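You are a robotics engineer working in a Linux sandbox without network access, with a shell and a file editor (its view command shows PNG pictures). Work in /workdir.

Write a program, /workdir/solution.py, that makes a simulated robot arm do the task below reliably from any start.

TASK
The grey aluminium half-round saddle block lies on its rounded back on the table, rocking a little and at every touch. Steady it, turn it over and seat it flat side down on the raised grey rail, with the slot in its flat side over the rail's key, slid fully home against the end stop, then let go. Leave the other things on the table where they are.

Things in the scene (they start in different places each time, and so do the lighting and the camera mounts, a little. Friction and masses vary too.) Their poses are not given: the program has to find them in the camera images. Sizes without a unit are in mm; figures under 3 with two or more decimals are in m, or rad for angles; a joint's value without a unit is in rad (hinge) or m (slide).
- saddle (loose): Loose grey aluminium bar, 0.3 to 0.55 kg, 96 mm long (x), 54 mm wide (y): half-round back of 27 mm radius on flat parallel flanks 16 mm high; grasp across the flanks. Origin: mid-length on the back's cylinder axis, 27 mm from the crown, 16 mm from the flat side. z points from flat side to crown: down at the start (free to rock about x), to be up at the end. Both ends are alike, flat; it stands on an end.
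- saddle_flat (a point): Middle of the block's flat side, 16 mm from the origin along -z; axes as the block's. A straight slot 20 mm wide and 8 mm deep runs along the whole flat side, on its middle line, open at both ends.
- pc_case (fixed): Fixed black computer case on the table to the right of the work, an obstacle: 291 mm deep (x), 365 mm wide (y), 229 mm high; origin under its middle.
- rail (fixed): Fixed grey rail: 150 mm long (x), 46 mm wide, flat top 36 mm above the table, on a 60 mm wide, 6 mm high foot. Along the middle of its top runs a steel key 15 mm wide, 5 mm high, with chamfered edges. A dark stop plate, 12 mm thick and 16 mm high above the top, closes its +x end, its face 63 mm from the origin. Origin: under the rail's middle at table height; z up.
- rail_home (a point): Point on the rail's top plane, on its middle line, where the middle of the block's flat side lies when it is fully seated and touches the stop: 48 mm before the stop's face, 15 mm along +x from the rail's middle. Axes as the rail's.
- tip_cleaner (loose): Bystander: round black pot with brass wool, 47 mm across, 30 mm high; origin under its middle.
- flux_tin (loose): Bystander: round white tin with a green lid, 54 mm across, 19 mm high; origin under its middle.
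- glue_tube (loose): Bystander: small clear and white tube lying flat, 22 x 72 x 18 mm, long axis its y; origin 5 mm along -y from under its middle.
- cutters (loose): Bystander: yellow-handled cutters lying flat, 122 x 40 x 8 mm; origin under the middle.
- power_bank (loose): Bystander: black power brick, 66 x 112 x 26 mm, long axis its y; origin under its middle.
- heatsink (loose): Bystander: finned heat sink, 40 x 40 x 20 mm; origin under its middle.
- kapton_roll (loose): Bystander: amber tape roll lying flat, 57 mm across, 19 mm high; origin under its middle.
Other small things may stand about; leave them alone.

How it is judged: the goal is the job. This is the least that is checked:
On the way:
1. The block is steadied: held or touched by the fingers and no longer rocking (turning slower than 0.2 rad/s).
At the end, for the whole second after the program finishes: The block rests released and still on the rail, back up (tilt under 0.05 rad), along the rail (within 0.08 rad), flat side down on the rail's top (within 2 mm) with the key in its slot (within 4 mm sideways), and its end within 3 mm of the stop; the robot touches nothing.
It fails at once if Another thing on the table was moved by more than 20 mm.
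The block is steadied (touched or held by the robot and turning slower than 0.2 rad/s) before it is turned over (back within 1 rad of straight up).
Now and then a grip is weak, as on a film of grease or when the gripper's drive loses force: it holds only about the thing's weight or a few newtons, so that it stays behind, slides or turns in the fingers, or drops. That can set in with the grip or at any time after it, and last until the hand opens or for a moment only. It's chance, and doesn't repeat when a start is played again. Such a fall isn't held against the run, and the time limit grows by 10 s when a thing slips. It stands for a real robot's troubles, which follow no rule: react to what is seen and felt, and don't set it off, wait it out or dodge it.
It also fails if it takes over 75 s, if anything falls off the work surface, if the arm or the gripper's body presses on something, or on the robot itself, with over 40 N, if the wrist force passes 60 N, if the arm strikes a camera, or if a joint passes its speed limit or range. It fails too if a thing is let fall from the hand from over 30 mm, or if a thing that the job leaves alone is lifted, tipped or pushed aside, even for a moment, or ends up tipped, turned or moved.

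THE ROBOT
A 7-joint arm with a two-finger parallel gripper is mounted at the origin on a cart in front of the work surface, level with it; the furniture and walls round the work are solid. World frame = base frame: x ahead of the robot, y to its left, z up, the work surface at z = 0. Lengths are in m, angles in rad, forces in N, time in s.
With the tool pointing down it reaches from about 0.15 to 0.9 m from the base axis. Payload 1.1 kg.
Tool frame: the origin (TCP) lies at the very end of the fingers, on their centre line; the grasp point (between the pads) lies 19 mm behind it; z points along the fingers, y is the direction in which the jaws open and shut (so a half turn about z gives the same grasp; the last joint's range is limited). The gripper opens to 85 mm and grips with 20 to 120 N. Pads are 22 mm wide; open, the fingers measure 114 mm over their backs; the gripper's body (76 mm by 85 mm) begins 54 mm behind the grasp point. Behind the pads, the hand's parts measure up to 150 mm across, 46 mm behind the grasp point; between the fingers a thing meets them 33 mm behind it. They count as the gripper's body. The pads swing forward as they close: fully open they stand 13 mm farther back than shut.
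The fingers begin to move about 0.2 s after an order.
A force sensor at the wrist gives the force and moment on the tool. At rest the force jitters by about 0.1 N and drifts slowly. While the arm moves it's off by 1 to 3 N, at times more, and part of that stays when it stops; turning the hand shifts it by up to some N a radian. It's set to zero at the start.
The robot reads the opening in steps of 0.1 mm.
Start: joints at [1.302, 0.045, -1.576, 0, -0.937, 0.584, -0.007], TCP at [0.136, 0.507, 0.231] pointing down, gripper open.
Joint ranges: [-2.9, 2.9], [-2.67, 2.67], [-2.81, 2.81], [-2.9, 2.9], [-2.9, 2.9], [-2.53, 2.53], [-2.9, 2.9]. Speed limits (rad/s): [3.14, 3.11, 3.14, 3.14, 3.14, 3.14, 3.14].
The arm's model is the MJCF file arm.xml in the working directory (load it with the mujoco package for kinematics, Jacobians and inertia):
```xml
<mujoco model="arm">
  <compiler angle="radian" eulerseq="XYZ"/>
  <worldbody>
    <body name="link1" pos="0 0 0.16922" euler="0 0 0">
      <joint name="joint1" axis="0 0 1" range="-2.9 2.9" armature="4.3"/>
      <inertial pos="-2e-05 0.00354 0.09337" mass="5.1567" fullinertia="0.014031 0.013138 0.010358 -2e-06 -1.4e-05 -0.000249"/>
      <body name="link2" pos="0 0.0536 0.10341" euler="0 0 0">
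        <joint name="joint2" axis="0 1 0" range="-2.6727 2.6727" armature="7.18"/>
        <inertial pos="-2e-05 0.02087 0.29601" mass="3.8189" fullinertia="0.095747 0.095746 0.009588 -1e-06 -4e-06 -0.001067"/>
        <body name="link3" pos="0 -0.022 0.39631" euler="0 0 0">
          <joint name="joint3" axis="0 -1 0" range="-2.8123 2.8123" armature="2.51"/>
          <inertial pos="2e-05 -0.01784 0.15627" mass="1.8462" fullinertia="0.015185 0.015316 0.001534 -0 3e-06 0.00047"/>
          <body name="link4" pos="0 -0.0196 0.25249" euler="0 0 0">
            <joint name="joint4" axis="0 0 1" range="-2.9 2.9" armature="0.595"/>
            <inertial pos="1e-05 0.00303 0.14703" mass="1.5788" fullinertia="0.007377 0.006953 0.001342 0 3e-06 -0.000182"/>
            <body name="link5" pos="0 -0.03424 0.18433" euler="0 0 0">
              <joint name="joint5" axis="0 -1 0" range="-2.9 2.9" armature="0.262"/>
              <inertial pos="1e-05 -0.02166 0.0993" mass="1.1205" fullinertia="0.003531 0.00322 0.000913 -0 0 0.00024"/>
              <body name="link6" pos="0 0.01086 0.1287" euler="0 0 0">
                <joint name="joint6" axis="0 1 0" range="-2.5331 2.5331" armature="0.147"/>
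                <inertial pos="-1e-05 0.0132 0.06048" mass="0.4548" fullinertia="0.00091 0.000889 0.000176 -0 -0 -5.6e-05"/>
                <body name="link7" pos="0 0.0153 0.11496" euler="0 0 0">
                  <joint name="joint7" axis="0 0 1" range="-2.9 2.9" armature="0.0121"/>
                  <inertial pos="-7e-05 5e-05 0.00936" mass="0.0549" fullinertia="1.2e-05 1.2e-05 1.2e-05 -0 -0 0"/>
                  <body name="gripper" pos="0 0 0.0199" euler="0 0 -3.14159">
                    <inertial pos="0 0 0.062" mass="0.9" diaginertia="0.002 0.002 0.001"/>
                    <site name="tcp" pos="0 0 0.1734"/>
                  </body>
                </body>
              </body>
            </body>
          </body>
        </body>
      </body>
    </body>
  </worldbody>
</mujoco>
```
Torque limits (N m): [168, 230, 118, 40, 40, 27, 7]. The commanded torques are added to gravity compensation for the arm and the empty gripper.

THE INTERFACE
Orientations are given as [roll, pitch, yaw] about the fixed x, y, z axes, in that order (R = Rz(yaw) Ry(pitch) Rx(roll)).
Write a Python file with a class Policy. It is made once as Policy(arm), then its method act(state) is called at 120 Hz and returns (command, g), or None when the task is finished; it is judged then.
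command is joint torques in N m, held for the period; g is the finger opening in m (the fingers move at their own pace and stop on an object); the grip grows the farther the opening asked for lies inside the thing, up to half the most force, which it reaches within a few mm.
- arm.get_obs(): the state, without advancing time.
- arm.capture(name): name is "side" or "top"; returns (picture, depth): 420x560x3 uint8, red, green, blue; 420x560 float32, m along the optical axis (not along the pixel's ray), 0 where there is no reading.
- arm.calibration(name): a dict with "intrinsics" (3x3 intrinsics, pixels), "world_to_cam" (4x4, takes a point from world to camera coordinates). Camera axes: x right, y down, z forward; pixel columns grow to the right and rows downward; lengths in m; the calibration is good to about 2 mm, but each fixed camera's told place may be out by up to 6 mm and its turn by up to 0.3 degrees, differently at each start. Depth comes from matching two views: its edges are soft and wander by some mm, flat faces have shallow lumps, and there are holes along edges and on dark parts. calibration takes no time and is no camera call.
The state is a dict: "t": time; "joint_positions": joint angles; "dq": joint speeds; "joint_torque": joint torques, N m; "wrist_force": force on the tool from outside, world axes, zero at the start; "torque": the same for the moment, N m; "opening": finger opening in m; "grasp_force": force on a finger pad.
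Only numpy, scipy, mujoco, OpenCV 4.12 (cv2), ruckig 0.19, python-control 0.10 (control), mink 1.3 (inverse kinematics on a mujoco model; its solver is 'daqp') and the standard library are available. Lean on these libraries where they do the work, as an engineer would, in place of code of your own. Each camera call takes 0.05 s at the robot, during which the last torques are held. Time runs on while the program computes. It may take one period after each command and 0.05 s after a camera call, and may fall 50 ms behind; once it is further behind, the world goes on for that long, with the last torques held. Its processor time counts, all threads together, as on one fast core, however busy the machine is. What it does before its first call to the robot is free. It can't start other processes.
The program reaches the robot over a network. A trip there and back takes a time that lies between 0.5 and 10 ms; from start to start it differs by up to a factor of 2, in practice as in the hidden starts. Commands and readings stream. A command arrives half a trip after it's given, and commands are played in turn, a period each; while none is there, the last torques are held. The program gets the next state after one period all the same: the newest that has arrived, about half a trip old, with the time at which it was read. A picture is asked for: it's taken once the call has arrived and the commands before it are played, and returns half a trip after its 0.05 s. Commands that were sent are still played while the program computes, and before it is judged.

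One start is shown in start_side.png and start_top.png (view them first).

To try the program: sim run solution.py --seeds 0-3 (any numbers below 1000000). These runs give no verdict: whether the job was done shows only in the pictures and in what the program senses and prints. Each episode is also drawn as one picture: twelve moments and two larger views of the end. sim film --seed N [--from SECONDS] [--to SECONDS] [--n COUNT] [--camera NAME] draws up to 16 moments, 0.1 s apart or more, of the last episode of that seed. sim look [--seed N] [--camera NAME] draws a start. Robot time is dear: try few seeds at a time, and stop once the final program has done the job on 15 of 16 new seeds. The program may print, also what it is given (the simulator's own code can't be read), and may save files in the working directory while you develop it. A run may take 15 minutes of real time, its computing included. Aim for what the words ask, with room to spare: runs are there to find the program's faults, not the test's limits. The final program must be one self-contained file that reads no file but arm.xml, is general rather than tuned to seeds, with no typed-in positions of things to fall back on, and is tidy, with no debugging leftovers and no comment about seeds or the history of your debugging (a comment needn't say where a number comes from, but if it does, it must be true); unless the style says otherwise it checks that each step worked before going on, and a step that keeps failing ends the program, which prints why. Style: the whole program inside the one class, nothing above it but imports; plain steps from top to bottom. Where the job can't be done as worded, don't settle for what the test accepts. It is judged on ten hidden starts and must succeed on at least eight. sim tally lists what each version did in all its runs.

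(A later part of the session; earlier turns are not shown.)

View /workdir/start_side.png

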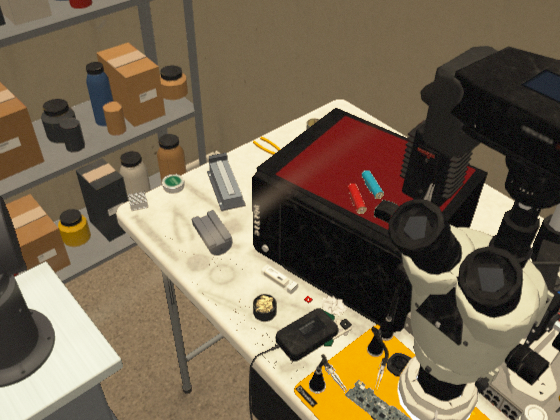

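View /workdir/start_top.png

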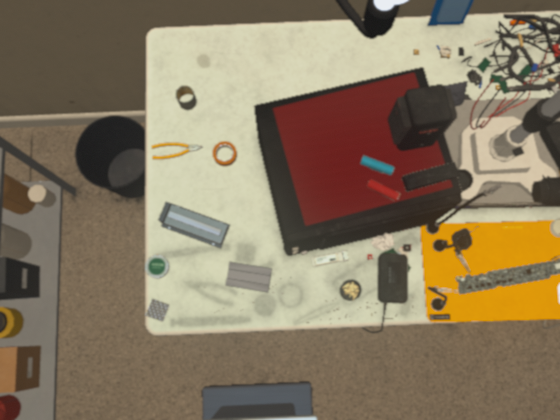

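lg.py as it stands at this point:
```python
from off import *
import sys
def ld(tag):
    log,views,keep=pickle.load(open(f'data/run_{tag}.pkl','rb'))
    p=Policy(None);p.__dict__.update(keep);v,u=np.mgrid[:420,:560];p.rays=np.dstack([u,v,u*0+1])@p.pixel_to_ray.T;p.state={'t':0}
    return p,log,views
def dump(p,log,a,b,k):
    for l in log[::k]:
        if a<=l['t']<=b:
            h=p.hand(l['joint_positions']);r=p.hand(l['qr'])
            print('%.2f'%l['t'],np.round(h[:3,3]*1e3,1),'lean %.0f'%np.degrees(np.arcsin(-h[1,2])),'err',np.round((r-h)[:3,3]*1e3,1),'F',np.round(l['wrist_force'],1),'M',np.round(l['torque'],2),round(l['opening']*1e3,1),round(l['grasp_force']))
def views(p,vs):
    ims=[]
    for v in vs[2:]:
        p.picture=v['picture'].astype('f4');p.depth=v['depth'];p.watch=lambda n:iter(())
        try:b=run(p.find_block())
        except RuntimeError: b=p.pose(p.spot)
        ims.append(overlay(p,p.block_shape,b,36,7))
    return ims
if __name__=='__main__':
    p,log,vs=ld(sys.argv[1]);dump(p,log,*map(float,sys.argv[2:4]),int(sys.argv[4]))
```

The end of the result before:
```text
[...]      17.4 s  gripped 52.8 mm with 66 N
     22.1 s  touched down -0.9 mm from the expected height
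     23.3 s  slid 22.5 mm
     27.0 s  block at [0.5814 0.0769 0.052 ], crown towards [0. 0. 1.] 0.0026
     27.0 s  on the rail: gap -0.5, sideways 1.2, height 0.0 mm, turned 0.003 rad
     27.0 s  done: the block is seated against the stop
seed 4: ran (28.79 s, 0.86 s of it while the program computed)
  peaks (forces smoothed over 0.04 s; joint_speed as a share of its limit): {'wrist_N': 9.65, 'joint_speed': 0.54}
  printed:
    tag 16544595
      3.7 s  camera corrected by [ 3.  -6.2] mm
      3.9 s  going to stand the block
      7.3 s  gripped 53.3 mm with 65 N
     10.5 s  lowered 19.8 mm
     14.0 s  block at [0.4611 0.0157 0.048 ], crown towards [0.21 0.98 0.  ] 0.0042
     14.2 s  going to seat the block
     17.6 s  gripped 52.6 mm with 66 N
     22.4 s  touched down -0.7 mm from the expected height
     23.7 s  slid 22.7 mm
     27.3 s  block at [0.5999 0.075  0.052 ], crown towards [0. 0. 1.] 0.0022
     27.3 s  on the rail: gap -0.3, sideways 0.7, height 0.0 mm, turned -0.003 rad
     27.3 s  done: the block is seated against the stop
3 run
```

```bash
cd /workdir; cat > inj.sh <<'E'
#!/bin/bash
# name goal start duration opening seed
cat solution.py devtail.py > inj_$1.py
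cat >> inj_$1.py <<F

_Log=Policy
class Policy(_Log):
    t_inj=None
    def carry(s,plan):
        if s.t_inj is None and plan['goal']=='$2': s.t_inj=s.state['t']+$3-.2; s.say('(inject at %.2f)'%(s.t_inj+.2))
        return (yield from super().carry(plan))
    def act(s,st):
        r=super().act(st)
        if r is not None and s.t_inj and 0<st['t']-s.t_inj<$4: return r[0],max(r[1],$5)
        return r
F
sim run inj_$1.py --seeds $6-$6 > inj_$1.txt 2>&1
E
chmod +x inj.sh
./inj.sh A stand 1.5 0.3 0.058 20; ./inj.sh B seat 1.5 0.3 0.058 21; ./inj.sh C seat 3.0 0.3 0.058 22; ./inj.sh D seat 2.2 0.10 0.0548 23; cat inj_[ABCD].txt
```

```text
seed 20: ran (37.72 s, 0.86 s of it while the program computed)
  peaks (forces smoothed over 0.04 s; joint_speed as a share of its limit): {'wrist_N': 10.14, 'joint_speed': 0.53}
  printed:
    tag 16681574
      3.7 s  camera corrected by [1.7 3.7] mm
      3.8 s  going to stand the block
      6.8 s  gripped 53.8 mm with 63 N
      6.8 s  (inject at 8.32)
      8.9 s  the block has slipped
     12.9 s  block at [0.4481 0.0306 0.027 ], crown towards [ 0. -0. -1.] 0.0021
     13.0 s  going to stand the block
     16.3 s  gripped 53.4 mm with 64 N
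     19.6 s  lowered 21.5 mm
     23.1 s  block at [0.4463 0.0146 0.048 ], crown towards [0.08 1.   0.  ] 0.0039
     23.2 s  going to seat the block
     26.6 s  gripped 52.8 mm with 66 N
     31.3 s  touched down -1.4 mm from the expected height
     32.6 s  slid 22.7 mm
     36.2 s  block at [0.5923 0.0905 0.052 ], crown towards [0. 0. 1.] 0.0028
     36.2 s  on the rail: gap -0.6, sideways 0.6, height 0.0 mm, turned 0.001 rad
     36.2 s  done: the block is seated against the stop
seed 20 drawn, picture: /workdir/pics/film_25_20.png
1 run
seed 21: ran (35.51 s, 0.81 s of it while the program computed)
  peaks (forces smoothed over 0.04 s; joint_speed as a share of its limit): {'wrist_N': 10.15, 'joint_speed': 0.54}
  printed:
    tag 16813041
      3.6 s  camera corrected by [-4.9 -6.7] mm
      3.8 s  going to stand the block
      6.9 s  gripped 53.3 mm with 65 N
     10.1 s  lowered 19.3 mm
     13.7 s  block at [0.4464 0.0014 0.048 ], crown towards [0.18 0.98 0.  ] 0.0047
     13.8 s  going to seat the block
     17.3 s  gripped 52.6 mm with 66 N
     17.3 s  (inject at 18.76)
     19.3 s  the block has slipped
     22.2 s  block at [ 0.4456 -0.0072  0.016 ], crown towards [0. 0. 1.] 0.0021
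     22.3 s  going to seat the block
     26.1 s  gripped 52.4 mm with 63 N
     29.3 s  touched down +0.6 mm from the expected height
     30.4 s  slid 20.0 mm
     34.0 s  block at [0.6249 0.0702 0.052 ], crown towards [0. 0. 1.] 0.0027
     34.0 s  on the rail: gap 0.6, sideways 1.1, height 0.0 mm, turned -0.000 rad
     34.0 s  done: the block is seated against the stop
seed 21 drawn, picture: /workdir/pics/film_26_21.png
1 run
seed 22: ran (35.45 s, 0.63 s of it while the program computed)
  peaks (forces smoothed over 0.04 s; joint_speed as a share of its limit): {'wrist_N': 46.65, 'joint_speed': 0.54}
  printed:
    tag 16930647
      3.5 s  camera corrected by [1.5 1.4] mm
      3.6 s  going to stand the block
      7.0 s  gripped 53.8 mm with 63 N
     10.3 s  lowered 20.2 mm
     13.9 s  block at [0.4448 0.0294 0.048 ], crown towards [0.05 1.   0.  ] 0.0033
     14.0 s  going to seat the block
     17.3 s  gripped 52.8 mm with 66 N
     17.3 s  (inject at 20.28)
     20.7 s  the block has slipped
     23.7 s  block at [0.5833 0.0632 0.052 ], crown towards [0. 0. 1.] 0.0026
     23.7 s  on the rail: gap 21.5, sideways 9.2, height 0.0 mm, turned 0.012 rad
     23.9 s  going to seat the block
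     27.3 s  gripped 54.2 mm with 61 N
     29.5 s  touched down +0.4 mm from the expected height
     30.7 s  slid 20.9 mm
     34.0 s  block at [0.5885 0.0858 0.052 ], crown towards [0. 0. 1.] 0.0027
     34.0 s  on the rail: gap -0.7, sideways 2.6, height 0.0 mm, turned -0.001 rad
     34.0 s  done: the block is seated against the stop
seed 22 drawn, picture: /workdir/pics/film_27_22.png
1 run
seed 23: ran (37.53 s, 0.67 s of it while the program computed)
  peaks (forces smoothed over 0.04 s; joint_speed as a share of its limit): {'wrist_N': 8.67, 'joint_speed': 0.54}
  printed:
    tag 17055423
      3.6 s  camera corrected by [-1.5  1.6] mm
      3.7 s  going to stand the block
      7.0 s  gripped 53.8 mm with 64 N
     10.3 s  lowered 20.8 mm
     13.8 s  block at [ 0.461  -0.0005  0.048 ], crown towards [0.47 0.88 0.  ] 0.0044
     14.0 s  going to seat the block
     17.6 s  gripped 52.6 mm with 66 N
     17.6 s  (inject at 19.76)
     19.8 s  the grip has gone weak
     19.8 s  taking the block back to the table
     21.0 s  lowered 31.0 mm
     24.4 s  block at [0.4741 0.0086 0.016 ], crown towards [0. 0. 1.] 0.0019
     24.6 s  going to seat the block
     28.4 s  gripped 52.4 mm with 63 N
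     31.4 s  touched down +0.5 mm from the expected height
     32.6 s  slid 19.6 mm
     36.1 s  block at [0.6192 0.1001 0.052 ], crown towards [0. 0. 1.] 0.0031
     36.1 s  on the rail: gap 0.1, sideways 0.2, height 0.0 mm, turned 0.002 rad
     36.1 s  done: the block is seated against the stop
seed 23 drawn, picture: /workdir/pics/film_28_23.png
1 run
```

```bash
cd /workdir; python - <<'E'
from lg import *
p,log,vs=ld('16930647')
F=np.array([np.linalg.norm(l['wrist_force']) for l in log]);t=log[F.argmax()]['t'];print(t,F.max())
dump(p,log,t-.35,t+.7,3)
print();dump(p,log,20.1,21.3,6)
p,log,vs=ld('16813041');print();dump(p,log,25.3,26.3,4)
E
sim film --seed 22 --from 20 --to 28 --n 12
```

```text
20.9333 47.977734323345835
20.60 [591.7  65.6  88.4] lean -15 err [ 0.8 -0.3 -0.4] F [-5.2 -1.   9.4] M [0.1  1.17 0.21] 57.5 5
20.62 [591.3  65.7  88.6] lean -15 err [0. 0. 0.] F [-8.3 -2.7 24.1] M [0.35 2.26 0.42] 54.5 12
20.65 [590.   65.9  89. ] lean -15 err [ 1.3 -0.1 -0.3] F [-9.8 -7.9 32.4] M [-0.17  2.84  0.63] 51.1 15
20.68 [588.7  66.1  89.4] lean -15 err [ 2.6 -0.4 -0.8] F [-11.5  -7.9  38.8] M [0.02 3.27 0.69] 47.5 18
20.70 [587.8  66.3  89.8] lean -15 err [ 3.5 -0.6 -1.1] F [-12.2  -8.8  40.9] M [-0.08  3.28  0.73] 44.9 19
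20.73 [587.6  66.3  89.8] lean -15 err [ 3.7 -0.6 -1.2] F [-12.2  -9.1  41.3] M [-0.08  3.37  0.75] 44.4 20
20.75 [587.6  66.4  89.8] lean -15 err [ 3.7 -0.6 -1.2] F [-12.2  -8.7  41.8] M [0.03 3.39 0.73] 44.2 20
20.77 [587.6  66.3  89.8] lean -15 err [ 3.7 -0.6 -1.2] F [-12.2  -8.9  41.8] M [0.   3.4  0.73] 44.2 20
20.80 [587.6  66.4  89.8] lean -15 err [ 3.7 -0.6 -1.2] F [-12.2  -8.8  41.8] M [0.01 3.4  0.74] 44.2 20
20.82 [587.6  66.4  89.8] lean -15 err [ 3.7 -0.6 -1.2] F [-12.1  -8.9  41.8] M [0.01 3.4  0.74] 44.2 20
20.85 [587.6  66.4  89.8] lean -15 err [ 3.7 -0.6 -1.2] F [-12.1  -8.9  41.7] M [0.02 3.4  0.74] 44.2 20
20.88 [587.6  66.3  89.8] lean -15 err [ 3.7 -0.6 -1.2] F [-12.9  -9.   42.3] M [0.04 3.53 0.77] 44.2 20
20.90 [587.7  66.3  89.8] lean -15 err [ 3.6 -0.6 -1.2] F [-14.1  -8.8  43.4] M [0.08 3.78 0.81] 44.2 21
20.93 [587.7  66.3  89.8] lean -15 err [ 3.5 -0.6 -1.2] F [-14.9  -9.   44.5] M [0.12 3.99 0.85] 44.2 22
20.95 [588.3  66.4  89.7] lean -15 err [ 3.  -0.6 -1.1] F [-8.9 -3.9 37. ] M [0.66 2.71 0.48] 45.7 17
20.98 [589.6  66.3  89.5] lean -15 err [ 1.6 -0.6 -0.8] F [-6.5  0.7 26.8] M [1.19 2.04 0.23] 48.9 13
21.00 [591.2  66.4  89.1] lean -15 err [ 0.  -0.6 -0.5] F [-4.6  3.6 20. ] M [1.4  1.41 0.07] 52.5 9
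21.02 [592.7  66.3  88.7] lean -15 err [-1.5 -0.6 -0.1] F [-2.3  4.4 13.1] M [ 1.1   0.8  -0.03] 56.2 6
21.05 [594.1  66.   88.3] lean -15 err [-2.8 -0.2  0.3] F [-1.   1.   5.9] M [ 0.43  0.38 -0.02] 59.8 3
21.07 [595.1  65.7  88. ] lean -15 err [-3.9  0.   0.6] F [ 0.3 -0.4 -0.3] M [-0.06  0.01 -0.01] 63.5 0
21.10 [595.7  65.6  87.8] lean -15 err [-4.4  0.2  0.8] F [ 0.5 -0.3 -1.1] M [-0.19 -0.03 -0.  ] 67.0 0
21.12 [595.8  65.6  87.8] lean -15 err [-4.5  0.2  0.8] F [ 0.1 -0.   0.2] M [-0.16 -0.01 -0.  ] 70.6 0
21.15 [595.7  65.6  87.8] lean -15 err [-4.5  0.2  0.9] F [-0.2 -0.   0.1] M [-0.16  0.01  0.01] 73.9 0
21.18 [595.7  65.5  87.8] lean -15 err [-4.5  0.2  0.9] F [ 0.1 -0.1  0.1] M [-0.17  0.    0.01] 77.3 0
21.20 [595.7  65.4  87.7] lean -15 err [-4.5  0.3  0.9] F [-0.  -0.1  0.1] M [-0.17  0.    0.01] 80.5 0
21.23 [595.7  65.4  87.7] lean -15 err [-4.4  0.4  0.9] F [0.1 0.  0.3] M [-0.16 -0.01  0.01] 83.7 0
21.25 [595.4  65.3  87.7] lean -15 err [-4.1  0.4  0.9] F [ 0.1 -0.1 -0. ] M [-0.16 -0.02  0.01] 84.8 0
21.27 [594.7  65.3  87.7] lean -15 err [-3.5  0.3  1.1] F [ 0.5  0.3 -0.4] M [-0.16 -0.02 -0.  ] 85.0 0
21.30 [593.9  65.4  87.9] lean -15 err [-2.6  0.2  1.4] F [ 0.1  0.6 -1.8] M [-0.18  0.01  0.01] 85.0 0
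21.32 [593.1  65.2  88.8] lean -15 err [-1.8  0.1  1.4] F [-0.5  0.3 -1.3] M [-0.15  0.01 -0.  ] 85.0 0
21.35 [592.6  64.8  90.4] lean -15 err [-1.3  0.1  1.3] F [ 0.2 -0.6 -1.2] M [-0.18  0.   -0.  ] 85.0 0
21.38 [592.3  64.2  92.6] lean -15 err [-0.9  0.1  1.2] F [ 0.5 -0.1 -0.2] M [-0.16  0.    0.01] 85.0 0
21.40 [592.1  63.5  95.4] lean -15 err [-0.7  0.1  1.2] F [ 0.2  0.1 -1.6] M [-0.17  0.    0.  ] 85.0 0
21.43 [592.   62.6  98.7] lean -15 err [-0.5  0.1  1.2] F [-0.2  0.2 -1.1] M [-0.18 -0.01  0.01] 85.0 0
21.45 [592.   61.6 102.6] lean -15 err [-0.4  0.   1.2] F [-0.1 -0.5 -0.9] M [-0.18 -0.01  0.  ] 85.0 0
21.48 [592.   60.5 107. ] lean -15 err [-0.3 -0.   1.2] F [ 0.8 -1.1 -0.8] M [-0.18 -0.02 -0.  ] 85.0 0
21.50 [592.1  59.2 111.8] lean -15 err [-0.3 -0.1  1.2] F [-0.1 -1.  -0. ] M [-0.18 -0.01 -0.  ] 85.0 0
21.52 [592.1  57.9 116.8] lean -15 err [-0.3 -0.1  1.2] F [ 0.1 -0.4 -0.5] M [-0.16 -0.02  0.  ] 85.0 0
21.55 [592.2  56.6 121.8] lean -15 err [-0.2 -0.2  1.2] F [-0.3 -1.  -0.1] M [-0.19 -0.02  0.  ] 85.0 0
21.57 [592.2  55.3 126.9] lean -15 err [-0.2 -0.2  1.2] F [ 0.4 -0.8  0. ] M [-0.18 -0.01 -0.  ] 85.0 0
21.60 [592.3  54.1 131.7] lean -15 err [-0.2 -0.2  1.1] F [-0.1 -0.7  0.7] M [-0.17 -0.01 -0.  ] 85.0 0
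21.62 [592.4  52.9 136.1] lean -15 err [-0.1 -0.2  1. ] F [-0.2 -1.3  1. ] M [-0.17 -0.02  0.  ] 85.0 0

20.12 [526.3  49.2  88. ] lean -15 err [1.  0.3 0. ] F [-0.4 -0.8 -4.8] M [-0.36 -0.01  0.  ] 52.8 66
20.18 [536.4  51.5  87.9] lean -15 err [0.7 0.4 0.1] F [-0.5 -0.5 -4.2] M [-0.33 -0.02  0.01] 52.8 66
20.23 [546.4  53.8  87.9] lean -15 err [0.4 0.4 0.1] F [-1.  -0.3 -3.7] M [-0.32 -0.02  0.  ] 52.8 66
20.27 [556.1  56.2  87.9] lean -15 err [0.4 0.4 0.1] F [-1.1 -1.1 -3.1] M [-0.35 -0.    0.01] 52.8 66
20.32 [565.7  58.7  88. ] lean -15 err [0.5 0.2 0. ] F [-0.4  0.4  0.2] M [-0.18 -0.01  0.02] 56.2 0
20.38 [575.   61.1  88.2] lean -15 err [ 0.5  0.1 -0.2] F [ 0.4 -1.   0.7] M [-0.14 -0.04 -0.01] 57.9 0
20.43 [582.8  63.   88.2] lean -15 err [ 0.4  0.  -0.2] F [-0.1  1.3  0.3] M [-0.15 -0.07 -0.02] 58.0 0
20.48 [587.9  64.5  88.1] lean -15 err [ 0.6 -0.1 -0.1] F [-1.2  0.2  1.2] M [-0.14  0.18  0.05] 58.0 1
20.52 [590.3  65.5  88.3] lean -15 err [ 1.2 -0.4 -0.3] F [-1.5  1.4  2.9] M [0.07 0.33 0.06] 58.0 2
20.57 [591.6  65.7  88.4] lean -15 err [ 0.8 -0.4 -0.4] F [-2.5 -0.3  6.3] M [0.05 0.7  0.11] 58.0 3
20.62 [591.3  65.7  88.6] lean -15 err [0. 0. 0.] F [-8.3 -2.7 24.1] M [0.35 2.26 0.42] 54.5 12
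20.68 [588.7  66.1  89.4] lean -15 err [ 2.6 -0.4 -0.8] F [-11.5  -7.9  38.8] M [0.02 3.27 0.69] 47.5 18
20.73 [587.6  66.3  89.8] lean -15 err [ 3.7 -0.6 -1.2] F [-12.2  -9.1  41.3] M [-0.08  3.37  0.75] 44.4 20
20.77 [587.6  66.3  89.8] lean -15 err [ 3.7 -0.6 -1.2] F [-12.2  -8.9  41.8] M [0.   3.4  0.73] 44.2 20
20.82 [587.6  66.4  89.8] lean -15 err [ 3.7 -0.6 -1.2] F [-12.1  -8.9  41.8] M [0.01 3.4  0.74] 44.2 20
20.88 [587.6  66.3  89.8] lean -15 err [ 3.7 -0.6 -1.2] F [-12.9  -9.   42.3] M [0.04 3.53 0.77] 44.2 20
20.93 [587.7  66.3  89.8] lean -15 err [ 3.5 -0.6 -1.2] F [-14.9  -9.   44.5] M [0.12 3.99 0.85] 44.2 22
20.98 [589.6  66.3  89.5] lean -15 err [ 1.6 -0.6 -0.8] F [-6.5  0.7 26.8] M [1.19 2.04 0.23] 48.9 13
21.02 [592.7  66.3  88.7] lean -15 err [-1.5 -0.6 -0.1] F [-2.3  4.4 13.1] M [ 1.1   0.8  -0.03] 56.2 6
21.07 [595.1  65.7  88. ] lean -15 err [-3.9  0.   0.6] F [ 0.3 -0.4 -0.3] M [-0.06  0.01 -0.01] 63.5 0
21.12 [595.8  65.6  87.8] lean -15 err [-4.5  0.2  0.8] F [ 0.1 -0.   0.2] M [-0.16 -0.01 -0.  ] 70.6 0
21.18 [595.7  65.5  87.8] lean -15 err [-4.5  0.2  0.9] F [ 0.1 -0.1  0.1] M [-0.17  0.    0.01] 77.3 0
21.23 [595.7  65.4  87.7] lean -15 err [-4.4  0.4  0.9] F [0.1 0.  0.3] M [-0.16 -0.01  0.01] 83.7 0
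21.27 [594.7  65.3  87.7] lean -15 err [-3.5  0.3  1.1] F [ 0.5  0.3 -0.4] M [-0.16 -0.02 -0.  ] 85.0 0

25.31 [445.7  -7.2  20.2] lean 0 err [-0.  -0.  -0.2] F [ 0.1 -0.   0.2] M [-0. -0.  0.] 85.0 0
25.34 [445.6  -7.2  20.2] lean 0 err [-0.  -0.  -0.2] F [-0.1 -0.   0.1] M [-0.01  0.01 -0.  ] 85.0 0
25.38 [445.6  -7.2  20.2] lean 0 err [-0.  -0.  -0.2] F [-0.  -0.1  0.2] M [-0.01  0.01  0.  ] 85.0 0
25.41 [445.7  -7.2  20.2] lean 0 err [-0.  -0.  -0.2] F [ 0.2 -0.2 -0. ] M [-0.01 -0.01  0.  ] 83.6 0
25.44 [445.6  -7.2  20.2] lean 0 err [-0.  -0.  -0.2] F [ 0.  -0.2  0.1] M [-0.    0.01  0.01] 79.4 0
25.48 [445.6  -7.2  20.2] lean 0 err [-0.  -0.  -0.2] F [ 0.1 -0.2  0.2] M [0.   0.01 0.02] 75.0 0
25.51 [445.7  -7.2  20.2] lean 0 err [-0.  -0.  -0.2] F [ 0.1 -0.2  0.2] M [-0.    0.01  0.  ] 70.4 0
25.54 [445.6  -7.2  20.2] lean 0 err [-0.  -0.  -0.2] F [ 0.1 -0.1  0.2] M [-0.  0.  0.] 65.9 0
25.57 [445.6  -7.2  20.1] lean 0 err [ 0.  -0.  -0.1] F [-0.  -0.1  0.1] M [0.01 0.01 0.01] 61.0 0
25.61 [445.6  -7.2  20.1] lean 0 err [ 0.  -0.  -0.1] F [ 0.1 -0.2  0.1] M [-0.01 -0.    0.01] 56.1 0
25.64 [445.6  -7.2  20.1] lean 0 err [ 0.  -0.  -0.1] F [-2.7  0.1  7. ] M [0.09 0.38 0.01] 53.6 10
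25.68 [445.7  -7.2  20.2] lean 0 err [-0.  -0.  -0.2] F [-0.3 -0.3  8.3] M [-0.03  0.06  0.01] 53.5 14
25.71 [445.7  -7.2  20.2] lean 0 err [-0.  -0.  -0.2] F [-0.4 -0.2  7.9] M [-0.02  0.09  0.  ] 53.5 14
25.74 [445.7  -7.2  20.2] lean 0 err [-0.  -0.  -0.1] F [-0.5 -0.3  8.1] M [-0.03  0.08  0.01] 53.5 14
25.77 [445.7  -7.2  20.2] lean 0 err [-0.  -0.   0.1] F [-0.5 -0.2  7.8] M [-0.02  0.09 -0.  ] 53.5 14
25.81 [445.7  -7.2  20.2] lean 0 err [-0.  -0.   0.5] F [ 0.5 -0.3 -1.3] M [-0.04 -0.12  0.01] 53.5 14
25.84 [445.7  -7.2  20.5] lean 0 err [-0.1 -0.   0.4] F [-0.6 -0.   5.8] M [-0.03  0.05 -0.  ] 52.4 63
25.88 [445.7  -7.2  20.5] lean 0 err [-0.1 -0.   0.5] F [ 1.3 -0.1 10.3] M [-0.02 -0.33  0.01] 52.4 63
25.91 [445.7  -7.2  20.5] lean 0 err [-0.1 -0.   0.5] F [ 1.3 -0.1 10.4] M [-0.04 -0.33 -0.  ] 52.4 63
25.94 [445.7  -7.2  20.5] lean 0 err [-0.1 -0.   0.5] F [1.9 0.  6.4] M [-0.06 -0.44 -0.  ] 52.4 62
25.98 [445.7  -7.2  20.5] lean 0 err [-0.1 -0.   0.5] F [1.6 0.1 4.5] M [-0.05 -0.4  -0.01] 52.4 62
26.01 [445.7  -7.2  20.6] lean 0 err [-0.1 -0.   0.5] F [ 1.5 -0.   2.5] M [-0.04 -0.36 -0.  ] 52.4 62
26.04 [445.7  -7.2  20.6] lean 0 err [-0.  -0.   0.4] F [0.8 0.  0.8] M [-0.02 -0.28 -0.  ] 52.4 62
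26.07 [445.7  -7.2  20.6] lean 0 err [-0.  -0.   0.4] F [ 0.7 -0.  -0.8] M [-0.02 -0.2  -0.01] 52.4 63
26.11 [445.6  -7.2  20.6] lean 0 err [ 0.  -0.   0.4] F [ 0.2  0.  -3.1] M [-0.01 -0.05 -0.  ] 52.4 63
26.14 [445.6  -7.2  20.6] lean 0 err [ 0.  -0.   0.4] F [-0.2  0.  -4.3] M [-0.    0.02 -0.  ] 52.4 63
26.18 [445.7  -7.2  20.8] lean 0 err [-0.  -0.   0.4] F [-0.3 -0.3 -5.1] M [-0.    0.02 -0.  ] 52.4 63
26.21 [445.8  -7.2  21.6] lean 0 err [-0.2 -0.   0.4] F [ 0.4 -0.1 -5. ] M [-0.01 -0.04  0.01] 52.4 63
26.24 [445.7  -7.2  23.1] lean 0 err [-0.1 -0.   0.5] F [ 0.3 -0.5 -5.6] M [-0.01  0.01 -0.  ] 52.4 63
26.27 [445.7  -7.2  25.8] lean 0 err [-0.1 -0.   0.6] F [-0.7 -0.  -5.8] M [-0.02 -0.01 -0.01] 52.4 63
picture: /workdir/pics/part_0_22.png
```

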